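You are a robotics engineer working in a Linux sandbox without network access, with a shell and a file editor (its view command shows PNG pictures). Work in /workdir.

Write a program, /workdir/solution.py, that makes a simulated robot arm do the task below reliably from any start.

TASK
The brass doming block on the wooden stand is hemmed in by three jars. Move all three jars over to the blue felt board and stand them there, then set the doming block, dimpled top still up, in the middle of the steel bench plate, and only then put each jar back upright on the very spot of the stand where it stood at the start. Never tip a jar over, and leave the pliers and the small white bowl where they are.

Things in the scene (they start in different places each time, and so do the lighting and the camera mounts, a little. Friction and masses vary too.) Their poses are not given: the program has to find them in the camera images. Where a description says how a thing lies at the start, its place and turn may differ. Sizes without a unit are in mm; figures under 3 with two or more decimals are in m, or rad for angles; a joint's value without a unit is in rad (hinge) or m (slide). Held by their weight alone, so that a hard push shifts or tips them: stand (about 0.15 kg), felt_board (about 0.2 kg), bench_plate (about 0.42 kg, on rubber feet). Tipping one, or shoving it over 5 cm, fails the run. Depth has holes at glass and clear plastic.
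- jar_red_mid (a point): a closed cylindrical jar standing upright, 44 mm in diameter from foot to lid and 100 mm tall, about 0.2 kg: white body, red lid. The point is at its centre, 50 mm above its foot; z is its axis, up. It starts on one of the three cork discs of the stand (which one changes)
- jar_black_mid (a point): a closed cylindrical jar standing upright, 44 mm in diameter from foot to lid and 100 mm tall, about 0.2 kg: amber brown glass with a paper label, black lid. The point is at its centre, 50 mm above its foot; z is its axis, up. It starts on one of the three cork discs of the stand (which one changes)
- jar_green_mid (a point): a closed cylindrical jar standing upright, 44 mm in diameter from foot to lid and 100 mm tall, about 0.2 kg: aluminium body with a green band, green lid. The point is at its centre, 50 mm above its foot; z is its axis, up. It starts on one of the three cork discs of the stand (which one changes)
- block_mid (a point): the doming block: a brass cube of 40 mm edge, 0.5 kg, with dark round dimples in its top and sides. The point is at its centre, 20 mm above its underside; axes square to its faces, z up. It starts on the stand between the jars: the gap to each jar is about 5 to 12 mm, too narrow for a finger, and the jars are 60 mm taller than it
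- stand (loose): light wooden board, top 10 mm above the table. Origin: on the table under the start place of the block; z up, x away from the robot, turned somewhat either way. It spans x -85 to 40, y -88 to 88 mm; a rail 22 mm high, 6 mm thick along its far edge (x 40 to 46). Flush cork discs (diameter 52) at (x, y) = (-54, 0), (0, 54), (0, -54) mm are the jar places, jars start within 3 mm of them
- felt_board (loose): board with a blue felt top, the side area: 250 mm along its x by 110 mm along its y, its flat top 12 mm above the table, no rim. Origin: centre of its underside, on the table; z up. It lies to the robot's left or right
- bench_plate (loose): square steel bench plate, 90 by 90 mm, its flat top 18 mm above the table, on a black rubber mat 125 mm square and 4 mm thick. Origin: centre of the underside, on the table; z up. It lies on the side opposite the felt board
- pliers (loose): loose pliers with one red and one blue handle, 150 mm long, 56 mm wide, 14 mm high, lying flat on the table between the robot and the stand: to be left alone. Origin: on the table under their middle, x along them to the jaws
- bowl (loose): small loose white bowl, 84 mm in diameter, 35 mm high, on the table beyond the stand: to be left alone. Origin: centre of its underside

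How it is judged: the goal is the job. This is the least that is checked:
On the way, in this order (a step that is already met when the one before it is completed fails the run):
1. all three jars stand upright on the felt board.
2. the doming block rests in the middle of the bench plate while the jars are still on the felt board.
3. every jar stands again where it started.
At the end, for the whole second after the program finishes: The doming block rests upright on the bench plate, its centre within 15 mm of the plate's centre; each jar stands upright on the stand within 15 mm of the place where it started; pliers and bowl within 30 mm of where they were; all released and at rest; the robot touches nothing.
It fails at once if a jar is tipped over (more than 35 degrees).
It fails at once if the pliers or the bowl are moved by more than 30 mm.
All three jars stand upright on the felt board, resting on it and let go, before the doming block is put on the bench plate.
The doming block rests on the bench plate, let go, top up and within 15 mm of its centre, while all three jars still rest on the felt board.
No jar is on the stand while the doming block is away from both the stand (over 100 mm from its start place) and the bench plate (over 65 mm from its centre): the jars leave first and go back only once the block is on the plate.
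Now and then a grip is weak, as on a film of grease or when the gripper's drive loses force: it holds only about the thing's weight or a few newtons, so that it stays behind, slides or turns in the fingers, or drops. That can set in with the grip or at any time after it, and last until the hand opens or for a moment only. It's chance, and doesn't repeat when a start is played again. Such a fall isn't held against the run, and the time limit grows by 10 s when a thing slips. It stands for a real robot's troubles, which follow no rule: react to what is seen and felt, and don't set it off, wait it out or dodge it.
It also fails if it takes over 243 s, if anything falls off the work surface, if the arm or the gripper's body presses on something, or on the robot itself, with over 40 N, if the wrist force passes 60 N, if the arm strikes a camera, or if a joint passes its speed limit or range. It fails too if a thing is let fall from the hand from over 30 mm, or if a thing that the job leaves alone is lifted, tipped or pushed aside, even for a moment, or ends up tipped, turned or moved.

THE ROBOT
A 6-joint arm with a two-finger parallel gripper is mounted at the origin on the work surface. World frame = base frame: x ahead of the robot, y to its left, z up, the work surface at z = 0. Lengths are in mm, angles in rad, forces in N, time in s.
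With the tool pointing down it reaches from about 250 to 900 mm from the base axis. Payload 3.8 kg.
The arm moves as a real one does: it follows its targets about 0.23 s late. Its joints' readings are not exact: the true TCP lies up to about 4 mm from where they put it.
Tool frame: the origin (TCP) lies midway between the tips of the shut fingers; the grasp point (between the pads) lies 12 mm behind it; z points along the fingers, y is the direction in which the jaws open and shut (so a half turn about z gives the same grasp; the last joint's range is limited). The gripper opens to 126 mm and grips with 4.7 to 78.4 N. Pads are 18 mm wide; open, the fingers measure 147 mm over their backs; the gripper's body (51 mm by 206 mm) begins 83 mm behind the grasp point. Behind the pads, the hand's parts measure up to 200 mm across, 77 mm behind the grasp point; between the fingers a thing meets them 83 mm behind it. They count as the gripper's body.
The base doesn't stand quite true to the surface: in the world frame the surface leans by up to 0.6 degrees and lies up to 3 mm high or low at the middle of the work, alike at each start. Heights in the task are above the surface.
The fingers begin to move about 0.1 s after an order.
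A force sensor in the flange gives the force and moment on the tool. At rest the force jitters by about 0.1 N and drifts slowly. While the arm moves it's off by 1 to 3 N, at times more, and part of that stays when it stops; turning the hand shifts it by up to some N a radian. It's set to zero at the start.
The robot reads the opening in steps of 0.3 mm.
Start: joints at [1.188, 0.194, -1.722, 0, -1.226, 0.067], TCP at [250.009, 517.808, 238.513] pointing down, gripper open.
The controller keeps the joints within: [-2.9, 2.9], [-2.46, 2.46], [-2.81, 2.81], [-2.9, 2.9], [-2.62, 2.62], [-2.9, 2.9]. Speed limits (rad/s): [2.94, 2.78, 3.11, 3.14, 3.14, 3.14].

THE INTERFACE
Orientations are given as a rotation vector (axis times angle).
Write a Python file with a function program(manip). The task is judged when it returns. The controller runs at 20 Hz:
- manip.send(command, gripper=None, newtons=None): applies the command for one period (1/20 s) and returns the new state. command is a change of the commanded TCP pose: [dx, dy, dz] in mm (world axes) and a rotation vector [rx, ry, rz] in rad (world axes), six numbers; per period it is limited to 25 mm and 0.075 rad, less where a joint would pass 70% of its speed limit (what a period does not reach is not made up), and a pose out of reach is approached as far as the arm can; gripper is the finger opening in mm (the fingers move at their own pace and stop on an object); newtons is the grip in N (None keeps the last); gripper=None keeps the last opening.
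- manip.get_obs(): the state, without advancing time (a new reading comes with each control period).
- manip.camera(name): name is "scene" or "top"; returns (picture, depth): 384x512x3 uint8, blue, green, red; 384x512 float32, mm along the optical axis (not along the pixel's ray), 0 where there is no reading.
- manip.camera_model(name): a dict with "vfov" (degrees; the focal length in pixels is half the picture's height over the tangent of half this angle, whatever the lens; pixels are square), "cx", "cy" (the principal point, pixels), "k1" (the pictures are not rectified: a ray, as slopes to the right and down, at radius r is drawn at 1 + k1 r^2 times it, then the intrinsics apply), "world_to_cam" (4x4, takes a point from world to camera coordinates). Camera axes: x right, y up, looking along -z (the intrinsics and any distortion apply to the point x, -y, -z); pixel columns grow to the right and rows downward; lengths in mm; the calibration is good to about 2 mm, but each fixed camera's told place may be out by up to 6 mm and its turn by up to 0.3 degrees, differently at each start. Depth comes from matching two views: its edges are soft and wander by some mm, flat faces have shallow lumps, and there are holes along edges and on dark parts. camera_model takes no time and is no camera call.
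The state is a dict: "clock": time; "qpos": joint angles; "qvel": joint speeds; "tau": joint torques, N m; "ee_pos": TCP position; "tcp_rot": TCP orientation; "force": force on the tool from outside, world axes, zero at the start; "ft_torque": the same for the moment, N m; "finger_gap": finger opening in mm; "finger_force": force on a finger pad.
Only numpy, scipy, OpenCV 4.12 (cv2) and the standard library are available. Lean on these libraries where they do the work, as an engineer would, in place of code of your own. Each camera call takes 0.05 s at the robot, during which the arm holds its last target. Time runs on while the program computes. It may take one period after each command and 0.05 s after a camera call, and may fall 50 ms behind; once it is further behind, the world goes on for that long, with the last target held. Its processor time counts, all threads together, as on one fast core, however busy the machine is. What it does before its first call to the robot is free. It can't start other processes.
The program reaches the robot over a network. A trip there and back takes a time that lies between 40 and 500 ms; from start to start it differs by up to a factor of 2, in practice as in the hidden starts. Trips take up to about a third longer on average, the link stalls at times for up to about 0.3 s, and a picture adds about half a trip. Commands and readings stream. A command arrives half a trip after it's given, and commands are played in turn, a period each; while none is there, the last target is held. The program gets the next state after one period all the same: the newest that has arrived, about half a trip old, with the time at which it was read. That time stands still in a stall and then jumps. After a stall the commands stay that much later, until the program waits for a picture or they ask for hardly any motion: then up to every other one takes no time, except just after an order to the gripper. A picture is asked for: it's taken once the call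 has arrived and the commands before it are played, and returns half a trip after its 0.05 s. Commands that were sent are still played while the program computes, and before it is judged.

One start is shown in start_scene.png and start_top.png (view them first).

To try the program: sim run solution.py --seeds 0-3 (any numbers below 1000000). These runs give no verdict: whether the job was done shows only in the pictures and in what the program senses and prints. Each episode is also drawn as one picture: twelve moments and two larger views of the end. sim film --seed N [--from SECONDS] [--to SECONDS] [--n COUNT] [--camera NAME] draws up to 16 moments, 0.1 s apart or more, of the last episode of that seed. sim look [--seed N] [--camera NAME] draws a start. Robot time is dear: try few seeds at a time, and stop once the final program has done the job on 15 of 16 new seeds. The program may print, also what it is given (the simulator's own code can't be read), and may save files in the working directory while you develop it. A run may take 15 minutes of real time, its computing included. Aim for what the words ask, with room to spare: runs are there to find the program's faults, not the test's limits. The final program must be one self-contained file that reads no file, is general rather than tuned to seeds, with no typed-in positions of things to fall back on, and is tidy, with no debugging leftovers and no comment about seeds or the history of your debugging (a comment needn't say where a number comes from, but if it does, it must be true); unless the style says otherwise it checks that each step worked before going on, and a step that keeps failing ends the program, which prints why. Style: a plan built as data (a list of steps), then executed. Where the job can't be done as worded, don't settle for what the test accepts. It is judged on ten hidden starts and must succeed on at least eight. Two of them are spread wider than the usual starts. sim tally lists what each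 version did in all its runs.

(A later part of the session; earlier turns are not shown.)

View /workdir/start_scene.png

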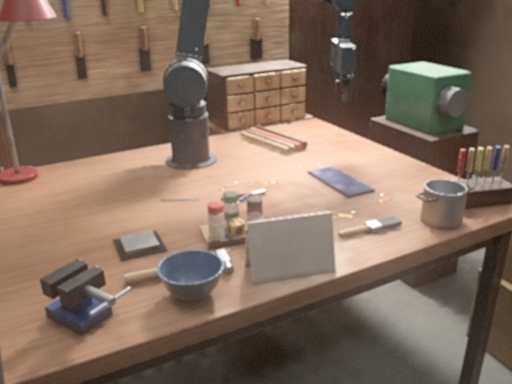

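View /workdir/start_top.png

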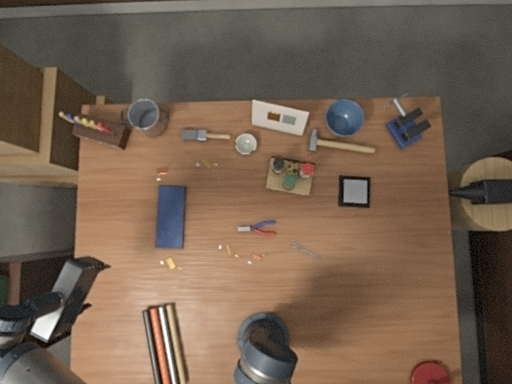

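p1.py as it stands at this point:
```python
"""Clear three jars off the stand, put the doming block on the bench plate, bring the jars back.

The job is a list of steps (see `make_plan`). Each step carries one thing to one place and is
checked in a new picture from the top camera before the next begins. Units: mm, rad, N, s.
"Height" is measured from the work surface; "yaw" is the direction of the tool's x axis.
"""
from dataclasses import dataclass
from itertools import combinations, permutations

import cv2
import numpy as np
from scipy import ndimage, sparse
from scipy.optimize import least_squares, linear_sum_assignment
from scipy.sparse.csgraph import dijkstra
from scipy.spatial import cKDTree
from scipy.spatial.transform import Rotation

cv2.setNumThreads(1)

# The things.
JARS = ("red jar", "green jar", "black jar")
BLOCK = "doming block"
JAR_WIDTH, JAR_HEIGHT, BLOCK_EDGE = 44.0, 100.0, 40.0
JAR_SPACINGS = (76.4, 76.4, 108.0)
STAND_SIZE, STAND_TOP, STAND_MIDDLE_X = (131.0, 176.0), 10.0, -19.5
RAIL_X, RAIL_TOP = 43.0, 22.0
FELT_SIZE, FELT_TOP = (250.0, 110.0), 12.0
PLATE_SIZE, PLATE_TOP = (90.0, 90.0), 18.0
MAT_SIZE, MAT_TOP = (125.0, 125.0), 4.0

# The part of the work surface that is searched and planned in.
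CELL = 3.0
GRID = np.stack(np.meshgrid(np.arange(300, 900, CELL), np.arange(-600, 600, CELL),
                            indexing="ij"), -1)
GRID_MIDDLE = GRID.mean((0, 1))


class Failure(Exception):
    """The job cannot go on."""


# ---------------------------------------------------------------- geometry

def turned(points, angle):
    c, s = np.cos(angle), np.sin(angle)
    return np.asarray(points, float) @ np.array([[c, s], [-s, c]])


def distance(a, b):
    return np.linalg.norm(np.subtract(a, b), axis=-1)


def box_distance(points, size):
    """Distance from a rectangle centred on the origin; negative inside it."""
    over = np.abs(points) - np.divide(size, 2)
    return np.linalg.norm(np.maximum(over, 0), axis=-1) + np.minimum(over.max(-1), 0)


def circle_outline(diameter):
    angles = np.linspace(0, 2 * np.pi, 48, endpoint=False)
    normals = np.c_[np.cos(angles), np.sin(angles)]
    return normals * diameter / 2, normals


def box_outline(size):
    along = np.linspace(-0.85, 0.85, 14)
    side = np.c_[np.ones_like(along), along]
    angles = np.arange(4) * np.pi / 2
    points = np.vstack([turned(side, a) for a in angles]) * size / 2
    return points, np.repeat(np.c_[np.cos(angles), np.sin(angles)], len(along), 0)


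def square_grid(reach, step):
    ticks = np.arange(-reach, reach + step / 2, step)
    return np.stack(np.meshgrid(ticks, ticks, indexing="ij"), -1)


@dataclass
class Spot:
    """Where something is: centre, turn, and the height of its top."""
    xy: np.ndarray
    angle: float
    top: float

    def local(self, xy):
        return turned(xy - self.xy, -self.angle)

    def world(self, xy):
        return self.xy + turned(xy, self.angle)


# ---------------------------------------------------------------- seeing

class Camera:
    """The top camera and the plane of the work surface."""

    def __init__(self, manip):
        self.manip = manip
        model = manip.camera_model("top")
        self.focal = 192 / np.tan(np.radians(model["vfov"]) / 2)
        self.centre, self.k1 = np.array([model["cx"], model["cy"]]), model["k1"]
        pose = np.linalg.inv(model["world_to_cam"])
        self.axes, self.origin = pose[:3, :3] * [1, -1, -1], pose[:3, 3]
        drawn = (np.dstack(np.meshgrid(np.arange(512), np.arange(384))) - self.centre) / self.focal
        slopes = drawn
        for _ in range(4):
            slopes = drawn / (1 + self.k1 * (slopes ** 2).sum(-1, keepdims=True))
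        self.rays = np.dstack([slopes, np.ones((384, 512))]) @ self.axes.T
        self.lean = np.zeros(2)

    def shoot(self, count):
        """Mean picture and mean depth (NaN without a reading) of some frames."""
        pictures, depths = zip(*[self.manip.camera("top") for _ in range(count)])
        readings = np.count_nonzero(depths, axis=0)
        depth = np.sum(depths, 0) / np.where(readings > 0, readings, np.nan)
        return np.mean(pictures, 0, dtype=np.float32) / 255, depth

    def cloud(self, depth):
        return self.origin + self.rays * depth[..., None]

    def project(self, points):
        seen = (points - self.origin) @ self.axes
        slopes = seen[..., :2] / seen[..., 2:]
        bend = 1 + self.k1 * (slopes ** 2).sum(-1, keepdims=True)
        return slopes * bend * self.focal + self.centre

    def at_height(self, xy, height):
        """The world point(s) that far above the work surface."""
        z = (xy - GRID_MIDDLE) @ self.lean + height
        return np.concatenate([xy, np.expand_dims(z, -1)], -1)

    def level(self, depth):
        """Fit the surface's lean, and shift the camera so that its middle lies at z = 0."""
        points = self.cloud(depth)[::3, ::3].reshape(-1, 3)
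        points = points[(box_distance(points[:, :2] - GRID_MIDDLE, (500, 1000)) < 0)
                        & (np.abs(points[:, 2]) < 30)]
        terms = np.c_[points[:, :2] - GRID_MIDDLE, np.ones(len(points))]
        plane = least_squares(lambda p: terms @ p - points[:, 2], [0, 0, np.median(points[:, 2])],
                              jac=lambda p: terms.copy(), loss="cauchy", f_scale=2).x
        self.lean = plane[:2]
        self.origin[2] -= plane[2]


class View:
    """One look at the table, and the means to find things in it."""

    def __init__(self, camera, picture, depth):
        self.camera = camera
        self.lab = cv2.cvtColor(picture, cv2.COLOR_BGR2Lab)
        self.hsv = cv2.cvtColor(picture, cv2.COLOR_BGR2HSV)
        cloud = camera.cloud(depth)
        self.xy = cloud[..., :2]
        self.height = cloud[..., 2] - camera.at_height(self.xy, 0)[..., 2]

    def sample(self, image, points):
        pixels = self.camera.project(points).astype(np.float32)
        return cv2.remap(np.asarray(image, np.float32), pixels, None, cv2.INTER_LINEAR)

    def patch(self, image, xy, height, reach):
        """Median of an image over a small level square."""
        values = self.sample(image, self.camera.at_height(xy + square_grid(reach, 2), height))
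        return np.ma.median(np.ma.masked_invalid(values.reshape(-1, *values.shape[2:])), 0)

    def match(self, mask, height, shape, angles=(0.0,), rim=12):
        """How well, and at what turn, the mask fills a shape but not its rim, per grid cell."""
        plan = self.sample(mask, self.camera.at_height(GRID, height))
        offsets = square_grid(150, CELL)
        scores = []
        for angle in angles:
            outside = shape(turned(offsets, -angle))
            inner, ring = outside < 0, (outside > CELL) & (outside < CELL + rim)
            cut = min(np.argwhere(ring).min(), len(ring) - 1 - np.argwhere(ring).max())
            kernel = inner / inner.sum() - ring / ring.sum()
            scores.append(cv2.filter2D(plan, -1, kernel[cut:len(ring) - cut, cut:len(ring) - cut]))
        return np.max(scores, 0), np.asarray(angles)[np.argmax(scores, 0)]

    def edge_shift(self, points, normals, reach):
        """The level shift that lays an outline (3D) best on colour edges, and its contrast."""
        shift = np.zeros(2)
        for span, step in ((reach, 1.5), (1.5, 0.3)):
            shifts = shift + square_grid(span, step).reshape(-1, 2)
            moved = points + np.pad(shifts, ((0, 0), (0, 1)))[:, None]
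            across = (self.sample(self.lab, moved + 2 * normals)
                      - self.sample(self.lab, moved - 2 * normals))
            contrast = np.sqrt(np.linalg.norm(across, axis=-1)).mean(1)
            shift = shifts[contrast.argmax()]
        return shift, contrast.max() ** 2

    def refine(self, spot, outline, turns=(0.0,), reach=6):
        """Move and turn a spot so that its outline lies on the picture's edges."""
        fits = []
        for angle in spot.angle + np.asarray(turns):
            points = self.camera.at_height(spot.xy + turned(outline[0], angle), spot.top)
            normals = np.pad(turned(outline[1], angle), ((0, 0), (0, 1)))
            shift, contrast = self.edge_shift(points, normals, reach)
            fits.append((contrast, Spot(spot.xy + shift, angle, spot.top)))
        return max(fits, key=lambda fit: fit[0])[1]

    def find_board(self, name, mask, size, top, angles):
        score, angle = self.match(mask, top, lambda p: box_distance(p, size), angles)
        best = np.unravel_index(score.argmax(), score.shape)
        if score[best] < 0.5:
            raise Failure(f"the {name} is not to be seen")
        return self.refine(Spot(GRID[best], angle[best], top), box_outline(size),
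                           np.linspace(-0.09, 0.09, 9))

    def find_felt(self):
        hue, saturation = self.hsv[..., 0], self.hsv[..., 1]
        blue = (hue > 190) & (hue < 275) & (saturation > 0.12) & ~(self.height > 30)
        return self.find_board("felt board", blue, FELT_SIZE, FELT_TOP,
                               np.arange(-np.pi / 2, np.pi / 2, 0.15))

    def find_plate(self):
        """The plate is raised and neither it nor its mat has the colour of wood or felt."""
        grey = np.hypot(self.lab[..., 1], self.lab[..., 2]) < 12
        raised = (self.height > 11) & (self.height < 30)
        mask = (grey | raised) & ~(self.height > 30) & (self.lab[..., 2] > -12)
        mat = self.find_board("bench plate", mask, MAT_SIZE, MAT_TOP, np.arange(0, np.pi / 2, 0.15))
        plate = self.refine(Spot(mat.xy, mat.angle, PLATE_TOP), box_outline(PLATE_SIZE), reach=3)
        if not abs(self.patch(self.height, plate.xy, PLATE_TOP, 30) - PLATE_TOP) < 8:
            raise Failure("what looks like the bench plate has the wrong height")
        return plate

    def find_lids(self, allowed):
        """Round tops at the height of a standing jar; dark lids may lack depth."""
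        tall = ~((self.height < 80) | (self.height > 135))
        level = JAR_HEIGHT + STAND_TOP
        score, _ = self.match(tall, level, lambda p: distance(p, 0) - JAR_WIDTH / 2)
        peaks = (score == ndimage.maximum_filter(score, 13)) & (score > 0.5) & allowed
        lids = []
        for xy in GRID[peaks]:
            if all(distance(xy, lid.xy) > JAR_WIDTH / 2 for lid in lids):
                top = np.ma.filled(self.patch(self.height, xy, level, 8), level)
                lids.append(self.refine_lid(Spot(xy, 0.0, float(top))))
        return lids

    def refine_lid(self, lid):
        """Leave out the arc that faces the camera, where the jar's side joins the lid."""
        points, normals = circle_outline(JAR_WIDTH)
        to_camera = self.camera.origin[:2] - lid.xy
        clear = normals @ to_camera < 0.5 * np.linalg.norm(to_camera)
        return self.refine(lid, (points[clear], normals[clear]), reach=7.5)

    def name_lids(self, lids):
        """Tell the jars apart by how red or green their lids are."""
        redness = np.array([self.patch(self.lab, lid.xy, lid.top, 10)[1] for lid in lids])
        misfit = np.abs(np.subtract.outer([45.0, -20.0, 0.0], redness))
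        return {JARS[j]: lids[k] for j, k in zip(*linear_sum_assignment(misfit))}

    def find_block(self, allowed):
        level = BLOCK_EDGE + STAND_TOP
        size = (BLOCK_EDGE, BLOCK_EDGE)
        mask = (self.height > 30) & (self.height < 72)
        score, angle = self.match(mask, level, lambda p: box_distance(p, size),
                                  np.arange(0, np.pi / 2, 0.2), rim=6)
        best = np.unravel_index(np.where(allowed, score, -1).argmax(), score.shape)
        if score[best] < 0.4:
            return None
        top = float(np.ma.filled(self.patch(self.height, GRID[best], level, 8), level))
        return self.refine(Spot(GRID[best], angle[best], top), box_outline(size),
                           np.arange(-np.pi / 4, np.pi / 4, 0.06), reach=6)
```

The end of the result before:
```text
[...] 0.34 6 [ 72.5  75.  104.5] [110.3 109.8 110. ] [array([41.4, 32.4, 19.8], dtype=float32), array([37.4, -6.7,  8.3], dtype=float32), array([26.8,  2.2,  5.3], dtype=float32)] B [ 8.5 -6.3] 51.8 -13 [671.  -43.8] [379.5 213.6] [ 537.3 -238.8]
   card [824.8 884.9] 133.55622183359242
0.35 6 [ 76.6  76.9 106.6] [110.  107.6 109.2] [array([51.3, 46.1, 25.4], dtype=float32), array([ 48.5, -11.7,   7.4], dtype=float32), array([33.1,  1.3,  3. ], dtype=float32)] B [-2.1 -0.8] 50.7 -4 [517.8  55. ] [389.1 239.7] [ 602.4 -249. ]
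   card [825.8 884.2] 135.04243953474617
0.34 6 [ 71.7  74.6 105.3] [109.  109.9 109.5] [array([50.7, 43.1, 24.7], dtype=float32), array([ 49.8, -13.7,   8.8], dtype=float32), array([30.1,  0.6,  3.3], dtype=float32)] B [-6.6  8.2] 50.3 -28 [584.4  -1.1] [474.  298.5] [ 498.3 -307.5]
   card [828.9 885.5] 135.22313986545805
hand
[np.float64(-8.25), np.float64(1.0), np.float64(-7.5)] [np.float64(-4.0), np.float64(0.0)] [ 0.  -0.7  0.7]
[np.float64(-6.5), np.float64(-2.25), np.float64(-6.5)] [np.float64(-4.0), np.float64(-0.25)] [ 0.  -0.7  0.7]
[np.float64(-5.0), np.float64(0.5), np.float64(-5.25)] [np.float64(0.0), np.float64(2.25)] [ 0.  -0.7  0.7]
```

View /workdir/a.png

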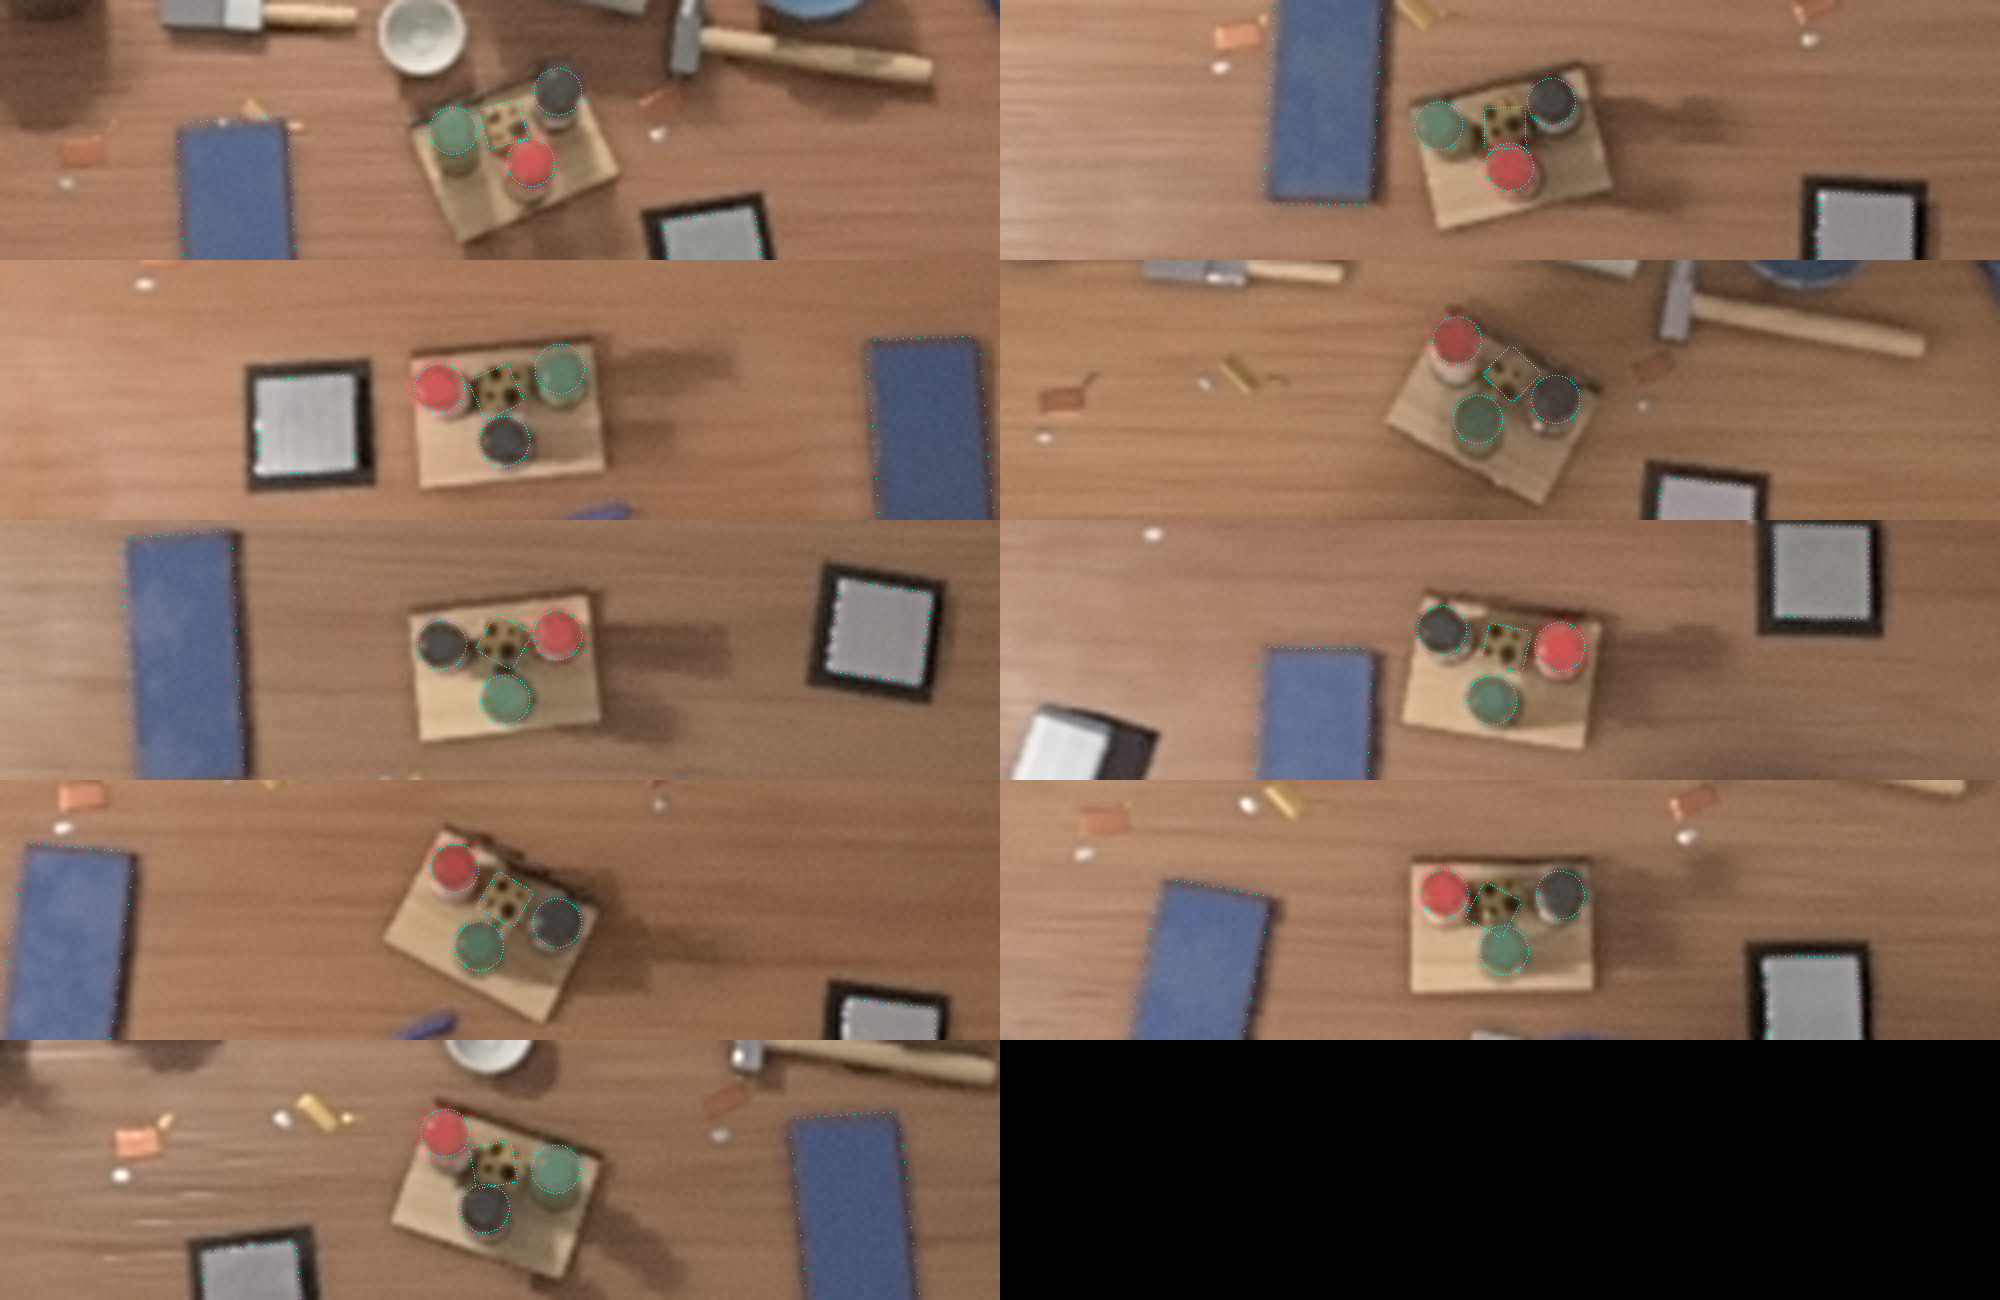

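```bash
cd /workdir; sed -i 's/np.arange(300, 900, CELL)/np.arange(180, 900, CELL)/; s/^GRID_MIDDLE = .*/GRID_MIDDLE = GRID.mean((0, 1))/' p1.py
cat > p2.py <<'E'


# ---------------------------------------------------------------- moving

PERIOD = 0.05
FREE_SPEED, NEAR_SPEED, CARRY_SPEED, TOUCH_SPEED, TURN_SPEED = 350.0, 130.0, 120.0, 10.0, 1.2
SAFE_HEIGHT = 150.0
CARRY_HEIGHT = 30.0
PARK = np.array([265.0, -55.0, 190.0])
SHOW_HAND = np.array([480.0, -60.0, 170.0])
SHOW_HAND_TILT = -0.8


def pointing_down(yaw):
    return Rotation.from_euler("z", yaw) * Rotation.from_euler("x", np.pi)


class Arm:
    """Smooth motion of the commanded pose, the gripper, and the readings that come back."""

    def __init__(self, manip):
        self.manip = manip
        self.states = [manip.get_obs()]
        self.position = np.array(self.state["ee_pos"])
        self.rotation = Rotation.from_rotvec(self.state["tcp_rot"])

    @property
    def state(self):
        return self.states[-1]

    def recent(self, key, count):
        return np.array([state[key] for state in self.states[-count:]])

    def tick(self, shift=(0, 0, 0), turn=(0, 0, 0), opening=None, newtons=None):
        self.position = self.position + shift
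        self.rotation = Rotation.from_rotvec(turn) * self.rotation
        self.states.append(self.manip.send(np.r_[shift, turn], gripper=opening, newtons=newtons))

    def wait_for(self, condition, seconds):
        for _ in range(round(seconds / PERIOD)):
            self.tick()
            if condition():
                return True
        return False

    def move(self, path, speed, rotation=None, stop=lambda: False, ramp=0.4):
        """Command a way through one or more points; False if `stop` cut it short."""
        path = np.vstack([self.position, path])
        along = np.r_[0, np.cumsum(distance(path[1:], path[:-1]))]
        turn = np.zeros(3) if rotation is None else (rotation * self.rotation.inv()).as_rotvec()
        count = int(max(along[-1] / speed, np.linalg.norm(turn) / TURN_SPEED) / PERIOD) + 1
        window = np.hanning(round(ramp / PERIOD) + 2)[1:-1]
        shares = np.convolve(np.ones(count) / count, window / window.sum())
        for share, done in zip(shares, np.cumsum(shares) * along[-1]):
            point = np.array([np.interp(done, along, axis) for axis in path.T])
            self.tick(point - self.position, share * turn)
            if stop():
                return False
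        return True

    def rise(self, by, speed, **options):
        return self.move(self.position + [0, 0, by], speed, **options)

    def at_rest(self):
        fresh = np.ptp(self.recent("clock", 4)) > 2 * PERIOD
        return fresh and np.ptp(self.recent("ee_pos", 4), axis=0).max() < 0.6

    def settle(self):
        """Wait until the arm stands at its target, making up what the controller left out."""
        for _ in range(3):
            if self.wait_for(lambda: distance(self.state["ee_pos"], self.position) < 2.5
                             and self.at_rest(), 3):
                return
            position, rotation = self.position, self.rotation
            self.position = np.array(self.state["ee_pos"])
            self.rotation = Rotation.from_rotvec(self.state["tcp_rot"])
            self.move(position, NEAR_SPEED, rotation)
        raise Failure(f"the arm does not get to {self.position.round()}")

    def force(self, count=6):
        return self.recent("force", count).mean(0)

    def open(self, opening):
        self.tick(opening=opening)
        if not self.wait_for(lambda: self.state["finger_gap"] > opening - 3, 3):
            raise Failure("the gripper does not open")

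    def close(self, newtons):
        """Shut the fingers and return the gap at which they stop."""
        start = self.state["finger_gap"]
        self.tick(opening=0, newtons=newtons)
        self.wait_for(lambda: self.state["finger_gap"] < start - 3
                      and np.ptp(self.recent("clock", 5)) > 3 * PERIOD
                      and np.ptp(self.recent("finger_gap", 5)) < 0.4, 3)
        return self.state["finger_gap"]


def calibrate(camera, arm):
    """Show the hand to the camera and shift the camera's place until both agree where it is."""
    arm.tick(opening=0)
    arm.move(SHOW_HAND, FREE_SPEED,
             Rotation.from_euler("x", SHOW_HAND_TILT) * pointing_down(np.pi / 2))
    arm.settle()
    picture, depth = camera.shoot(2)
    camera.level(depth)
    across, along = np.r_[-95:-45:5, 50:100:5], np.arange(-185, -105, 4)
    edges = ([([-25.5, y, -101.5], [0, 0, 1]) for y in across]
             + [([-25.5, y, z], [0, 1, 0]) for y in (-101.5, 101.5) for z in along]
             + [([-9, y, 0], [0, 0, 1]) for y in range(-4, 5, 2)])
    tool = Rotation.from_rotvec(arm.state["tcp_rot"])
    points, normals = (tool.apply(part) for part in zip(*edges))
    shift, contrast = View(camera, picture, depth).edge_shift(points + arm.state["ee_pos"],
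                                                              normals, 21)
    print(f"camera is off by {shift.round(1)} mm (edge contrast {contrast:.0f})")
    if contrast < 6:
        raise Failure("the hand is not to be seen in the top camera")
    camera.origin[:2] -= shift


# ---------------------------------------------------------------- the scene

@dataclass(frozen=True)
class Kind:
    """How a kind of thing is handled."""
    width: float
    height: float
    radius: float
    weight: float
    tip_height: float
    firm_grip: float
    soft_grip: float


JAR_KIND = Kind(JAR_WIDTH, JAR_HEIGHT, 22.0, 2.0, 50.0, 25.0, 7.0)
BLOCK_KIND = Kind(BLOCK_EDGE, BLOCK_EDGE, 28.0, 4.9, 15.0, 40.0, 12.0)
KINDS = {BLOCK: BLOCK_KIND, **dict.fromkeys(JARS, JAR_KIND)}
FINGER_ROOM = 13.0


class Scene:
    """What is known of the table: the boards, the things to carry, and what is in the way."""

    def __init__(self, view):
        self.felt, self.plate = view.find_felt(), view.find_plate()
        lids = self.pick_triangle(view.find_lids(True))
        a, b, middle = max(permutations(lids), key=lambda t: distance(t[0].xy, t[1].xy))
        centre, across = (a.xy + b.xy) / 2, turned(a.xy - b.xy, np.pi / 2)
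        ahead = across * np.sign(across @ (centre - middle.xy))
        self.stand = Spot(centre, np.arctan2(ahead[1], ahead[0]), STAND_TOP)
        self.things = view.name_lids(lids)
        self.things[BLOCK] = Spot(centre, self.stand.angle, STAND_TOP + BLOCK_EDGE)
        self.fixed = self.fixed_obstacles(view)
        bulky = self.fixed[self.fixed[:, 2] > 28, :2]
        self.open_ground = cKDTree(bulky).query(GRID, distance_upper_bound=20)[0] > 20

    @staticmethod
    def pick_triangle(lids):
        def misfit(three):
            sides = np.sort([distance(a.xy, b.xy) for a, b in combinations(three, 2)])
            return np.abs(sides - JAR_SPACINGS).max()
        best = min(combinations(lids, 3), key=misfit, default=None)
        if best is None or misfit(best) > 14:
            raise Failure("the three jars are not to be seen on the stand")
        return best

    def board_distances(self, xy):
        return np.array([box_distance(self.stand.local(xy) - [STAND_MIDDLE_X, 0], STAND_SIZE),
                         box_distance(self.felt.local(xy), FELT_SIZE),
                         box_distance(self.plate.local(xy), PLATE_SIZE)])

    def fixed_obstacles(self, view):
        """Points (x, y, height) of the rail and of all that stands beside the boards."""
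        robot = ndimage.binary_dilation(view.height > 175, iterations=6)
        raised = ndimage.binary_opening(view.height > 7, np.ones((2, 2))) & ~robot
        labels, _ = ndimage.label(raised)
        raised &= np.bincount(labels.ravel())[labels] > 40
        points = np.c_[view.xy[raised], view.height[raised]]
        points = points[self.board_distances(points[:, :2]).min(0) > 15]
        rail = self.stand.world([[RAIL_X, y] for y in np.linspace(-0.5, 0.5, 45) * STAND_SIZE[1]])
        return np.vstack([points, np.c_[rail, np.full(len(rail), RAIL_TOP)]])

    def obstacles(self, carried):
        parts = [self.fixed]
        for name, spot in self.things.items():
            if name != carried:
                rim = box_outline((BLOCK_EDGE,) * 2) if name == BLOCK else circle_outline(JAR_WIDTH)
                parts.append(np.c_[spot.world(rim[0]), np.full(len(rim[0]), spot.top)])
        return np.vstack(parts)

    def update(self, view):
        """Find the jars again, and the block once no jar stands close to it."""
        jars = view.name_lids(view.find_lids(self.open_ground))
        for name in JARS:
            if name not in jars:
                raise Failure(f"the {name} is not to be seen standing upright")
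        self.things.update(jars)
        from_jars = np.min([distance(GRID, jar.xy) for jar in jars.values()], 0)
        block = view.find_block(self.open_ground & (from_jars > 40))
        if block is None:
            raise Failure("the doming block is not to be seen")
        self.things[BLOCK] = block

    def choose_yaw(self, name, goal):
        """The turn of the hand that leaves most room both at the thing and at its goal."""
        kind, spot, points = KINDS[name], self.things[name], self.obstacles(name)
        if name == BLOCK:
            yaws = (spot.angle + np.array([0, np.pi / 2]) + np.pi / 2) % np.pi - np.pi / 2
        else:
            yaws = np.linspace(-np.pi / 2, np.pi / 2, 25)
        fingers = (22, kind.width + 2 * FINGER_ROOM + 26)

        def room(yaw, site):
            local = turned(points[:, :2] - site.xy, -yaw)
            over_tips = points[:, 2] - (site.top - kind.height + kind.tip_height)
            return min(box_distance(local[over_tips > -10], fingers).min(initial=25),
                       box_distance(local[over_tips > 75], (51, 206)).min(initial=25))

        rooms = np.array([min(room(yaw, spot), room(yaw, goal)) for yaw in yaws])
        best = np.argmax(rooms - 2 * np.abs(yaws))
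        if rooms[best] < 0:
            raise Failure(f"there is no room for the hand at the {name}")
        return yaws[best]

    def route(self, name, goal):
        """A short way in the plane that keeps the carried thing clear of everything."""
        kind, start, points = KINDS[name], self.things[name].xy, self.obstacles(name)
        cells = GRID[::2, ::2]
        flat = cells.reshape(-1, 2)
        tall = points[:, 2] > CARRY_HEIGHT + kind.tip_height - 10
        room = np.minimum(
            cKDTree(points[:, :2]).query(flat, distance_upper_bound=70)[0] - kind.radius,
            cKDTree(points[tall, :2]).query(flat, distance_upper_bound=70)[0] - kind.width / 2 - 12)
        cost = 1 + (np.maximum(25 - room, 0) / 7) ** 3
        pairs = cKDTree(flat).query_pairs(4.6 * CELL, output_type="ndarray")
        i, j = pairs.T
        graph = sparse.csr_matrix((distance(flat[i], flat[j]) * (cost[i] + cost[j]), (i, j)),
                                  shape=(len(flat),) * 2)
        first, last = (distance(flat, xy).argmin() for xy in (start, goal.xy))
        _, toward = dijkstra(graph, directed=False, indices=last, return_predecessors=True)
        nodes = [first]
        while nodes[-1] != last:
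            nodes.append(toward[nodes[-1]])
        path = np.vstack([[start] * 4, flat[nodes[1:-1]], [goal.xy] * 4])
        return ndimage.uniform_filter1d(path, 4, axis=0, mode="nearest")


# ---------------------------------------------------------------- the plan

@dataclass
class Step:
    """Carry a thing to a goal; it must then stand within `tolerance` of it."""
    thing: str
    place: str
    goal: Spot
    tolerance: float


def make_plan(scene):
    """Jars to the felt, the nearest first; block to the plate; jars back in reverse order."""
    side = np.sign(scene.stand.local(scene.felt.xy)[1])
    order = sorted(JARS, key=lambda jar: -side * scene.stand.local(scene.things[jar].xy)[1])
    slots = sorted(scene.felt.world([[-80, 0], [0, 0], [80, 0]]), key=lambda xy: -xy[0])
    away = [Step(jar, "felt board", Spot(xy, 0.0, FELT_TOP + JAR_HEIGHT), 18)
            for jar, xy in zip(order, slots)]
    block = Step(BLOCK, "bench plate", Spot(scene.plate.xy, 0.0, PLATE_TOP + BLOCK_EDGE), 8)
    back = [Step(jar, "stand", Spot(scene.things[jar].xy, 0.0, STAND_TOP + JAR_HEIGHT), 7)
            for jar in reversed(order)]
    return away + [block] + back


class Worker:
    """Carries out steps."""

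    def __init__(self, manip):
        self.arm, self.camera = Arm(manip), Camera(manip)
        calibrate(self.camera, self.arm)
        self.scene = Scene(self.look(pointing_down(0.8), frames=3))

    def look(self, rotation=None, frames=2):
        self.arm.move(PARK, FREE_SPEED, rotation)
        self.arm.wait_for(lambda: False, 0.2)
        return View(self.camera, *self.camera.shoot(frames))

    def is_done(self, step):
        spot = self.scene.things[step.thing]
        return distance(spot.xy, step.goal.xy) < step.tolerance and abs(spot.top - step.goal.top) < 8

    def run(self, step):
        for _ in range(4):
            trouble = self.transfer(step.thing, step.goal)
            self.scene.update(self.look())
            spot = self.scene.things[step.thing]
            print(f"{self.arm.state['clock']:5.1f} s  {step.thing} to {step.place}: "
                  f"{trouble or 'set down'}, {(spot.xy - step.goal.xy).round(1)} mm from its goal", round(spot.top,1))
            if self.is_done(step):
                return
        raise Failure(f"the {step.thing} does not get to the {step.place}")

    def transfer(self, name, goal):
        arm, kind, spot = self.arm, KINDS[name], self.scene.things[name]
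        yaw, route = self.scene.choose_yaw(name, goal), self.scene.route(name, goal)
        opening = kind.width + 2 * FINGER_ROOM
        support = self.scene.support(spot.xy)
        grasp = self.camera.at_height(spot.xy, support + kind.tip_height)
        arm.tick(opening=opening, newtons=kind.firm_grip)
        arm.move(self.camera.at_height(spot.xy, SAFE_HEIGHT), FREE_SPEED, pointing_down(yaw))
        arm.settle()
        arm.move(grasp, NEAR_SPEED)
        arm.settle()
        mark('close', name, round(yaw,2), route)
        gap = arm.close(kind.firm_grip)
        trouble = "no proper grip"
        if abs(gap - kind.width) < 4:
            trouble = self.carry(kind, route, goal, gap)
        mark('open')
        arm.open(opening)
        arm.rise(SAFE_HEIGHT - arm.position[2], 1.5 * NEAR_SPEED)
        mark('up')
        return trouble

    def carry(self, kind, route, goal, gap):
        arm = self.arm
        level = CARRY_HEIGHT + kind.tip_height
        mark('lift')
        arm.move(self.camera.at_height(route[0], level), 50)
        arm.settle()
        arm.wait_for(lambda: False, 0.3)
        mark('carry')
        before = arm.force()
        def upset():
            return abs(arm.state["finger_gap"] - gap) > 4 or distance(arm.force(2), before) > 8
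        ok = arm.move(self.camera.at_height(route, level), CARRY_SPEED, stop=upset)
        mark('lower')
        if abs(arm.state["finger_gap"] - gap) > 4:
            return "lost"
        support = self.scene.support(arm.position[:2])
        touch = self.camera.at_height(arm.position[:2], support + kind.tip_height)
        arm.settle()
        arm.tick(newtons=kind.soft_grip)
        mark('soft')
        before = arm.force()
        felt = lambda: arm.force(2)[2] - before[2] > kind.weight + 2
        if arm.move(touch + [0, 0, 5], 40, stop=felt, ramp=0.2):
            arm.move(touch - [0, 0, 5], TOUCH_SPEED, stop=felt, ramp=0.1)
        mark('touched', touch[2])
        arm.wait_for(felt, 1.0)
        return None if ok else "upset"


def program(manip):
    try:
        worker = Worker(manip)
        for step in make_plan(worker.scene):
            worker.run(step)
        print("job done")
    except Failure as failure:
        print(f"stopped: {failure}")
E
python3 - <<'E'
s=open('p2.py').read()
s=s.replace('''    def fixed_obstacles''','''    def support(self, xy):
        """Height of what a thing would stand on there."""
        return np.max(np.where(self.board_distances(xy) < 0, (STAND_TOP, FELT_TOP, PLATE_TOP), 0))

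    def fixed_obstacles''')
open('p2.py','w').write(s)
E
cat > devtail.py <<'E'

import pickle, time, traceback
LOG={'obs':[],'marks':[],'pics':[]}
def mark(*a): LOG['marks'].append((len(LOG['obs']),)+a)
class Spy:
    def __init__(s,m): s.m=m; s.p=np.array(m.get_obs()['ee_pos']); s.g=s.n=None
    def get_obs(s): return s.m.get_obs()
    def camera_model(s,n): LOG['model']=s.m.camera_model(n); return s.m.camera_model(n)
    def camera(s,n):
        r=s.m.camera(n); LOG['pics'].append((len(LOG['obs']),r)); return r
    def send(s,c,gripper=None,newtons=None):
        o=s.m.send(c,gripper=gripper,newtons=newtons); s.p=s.p+c[:3]
        if gripper is not None: s.g=gripper
        if newtons is not None: s.n=newtons
        LOG['obs'].append(dict(o,cmd=s.p,g=s.g,n=s.n)); return o
_program=program
def program(manip):
    try: _program(Spy(manip))
    except Exception: print(traceback.format_exc())
    f='data/r%d.pkl'%(time.time_ns()//1000%10**10); print(f); pickle.dump(LOG,open(f,'wb'))
E
cat p1.py p2.py devtail.py > dev.py; time sim run dev.py --seeds 0-1
```

```text
seed 0: ran (121.31 s, 1.4 s of it while the program computed)
  peaks (forces smoothed over 0.04 s; joint_speed as a share of its limit): {'wrist_N': 24.03, 'joint_speed': 0.46}
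  printed:
    camera is off by [5.1 3. ] mm (edge contrast 18)
     21.2 s  green jar to felt board: set down, [-5.9 -2.4] mm from its goal 113.7
     37.5 s  black jar to felt board: set down, [0.9 0.6] mm from its goal 112.9
     55.2 s  red jar to felt board: set down, [-1.3  3.3] mm from its goal 111.6
     70.3 s  doming block to bench plate: set down, [ 4.2 -3.3] mm from its goal 59.1
     87.2 s  red jar to stand: set down, [ 1.5 -3.6] mm from its goal 109.6
    103.3 s  black jar to stand: set down, [ 1.8 -2.7] mm from its goal 108.1
    119.1 s  green jar to stand: set down, [0.9 0. ] mm from its goal 109.2
    job done
    data/r5164092386.pkl
seed 1: ran (119.32 s, 1.36 s of it while the program computed)
  peaks (forces smoothed over 0.04 s; joint_speed as a share of its limit): {'wrist_N': 24.8, 'joint_speed': 0.41}
  printed:
    camera is off by [-4.2  8.1] mm (edge contrast 11)
     21.7 s  green jar to felt board: set down, [-0.1 -2.7] mm from its goal 111.8
     37.6 s  red jar to felt board: set down, [ 3.  -3.3] mm from its goal 110.7
     54.8 s  black jar to felt board: set down, [ 4.  -2.7] mm from its goal 111.7
     70.1 s  doming block to bench plate: set down, [-4.8  0.6] mm from its goal 59.1
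     86.2 s  black jar to stand: set down, [-3.3  2.1] mm from its goal 107.8
    101.7 s  red jar to stand: set down, [-3.3  0.6] mm from its goal 109.3
    116.9 s  green jar to stand: set down, [1.8 1.2] mm from its goal 109.1
    job done
    data/r5154578864.pkl
seed 0 drawn, picture: /workdir/pics/film_12_0.png
seed 1 drawn, picture: /workdir/pics/film_12_1.png
2 run

real	2m7.893s
user	0m0.035s
sys	0m0.006s
```

View /workdir/pics/film_12_0.png

```bash
cd /workdir; cat > plot.py <<'E'
import sys,pickle,numpy as np,cv2
def plot(f,out='a.png'):
    L=pickle.load(open(f,'rb')); O=L['obs']; M=L['marks']
    st=[m[0] for m in M if m[1]=='close']; en=[m[0] for m in M if m[1]=='up']
    rows=[]
    for a,b in zip(st,en+[len(O)]):
        a-=10; im=np.full((230,1500,3),255,np.uint8); o=O[a:b]; k=1500/max(300,len(o))
        F=np.array([x['force'] for x in o]); F=F-F[:10].mean(0); T=np.array([x['ft_torque'] for x in o]); T=T-T[:10].mean(0)
        for y in range(-10,11,2): cv2.line(im,(0,115-y*10),(1500,115-y*10),(225,)*3 if y else (150,)*3)
        def ln(v,c): cv2.polylines(im,[np.c_[np.arange(len(v))*k,np.clip(115-v*10,0,229)].astype(np.int32)],False,c,1,cv2.LINE_AA)
        ln(F[:,0],(150,150,255)); ln(F[:,1],(120,220,120)); ln(F[:,2],(255,0,0))
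        ln(np.array([x['finger_force'] for x in o])/4,(0,0,0)); ln(np.array([x['finger_gap'] for x in o])-50,(0,140,255)); ln(np.array([x['ee_pos'][2] for x in o])/5-12,(200,0,200))
        for j,m in enumerate(M):
            if a<=m[0]<=b: x=int((m[0]-a)*k); cv2.line(im,(x,0),(x,230),(180,)*3); cv2.putText(im,m[1]+(' '+m[2] if m[1]=='close' else ''),(x+2,12+12*(j%2)),0,.4,(0,0,0))
        rows.append(im)
    cv2.imwrite(out,np.vstack(rows))
if __name__=='__main__': plot(*sys.argv[1:])
E
python3 plot.py data/r5164092386.pkl a.png;python3 plot.py data/r5154578864.pkl b.png
```

View /workdir/a.png

View /workdir/b.png

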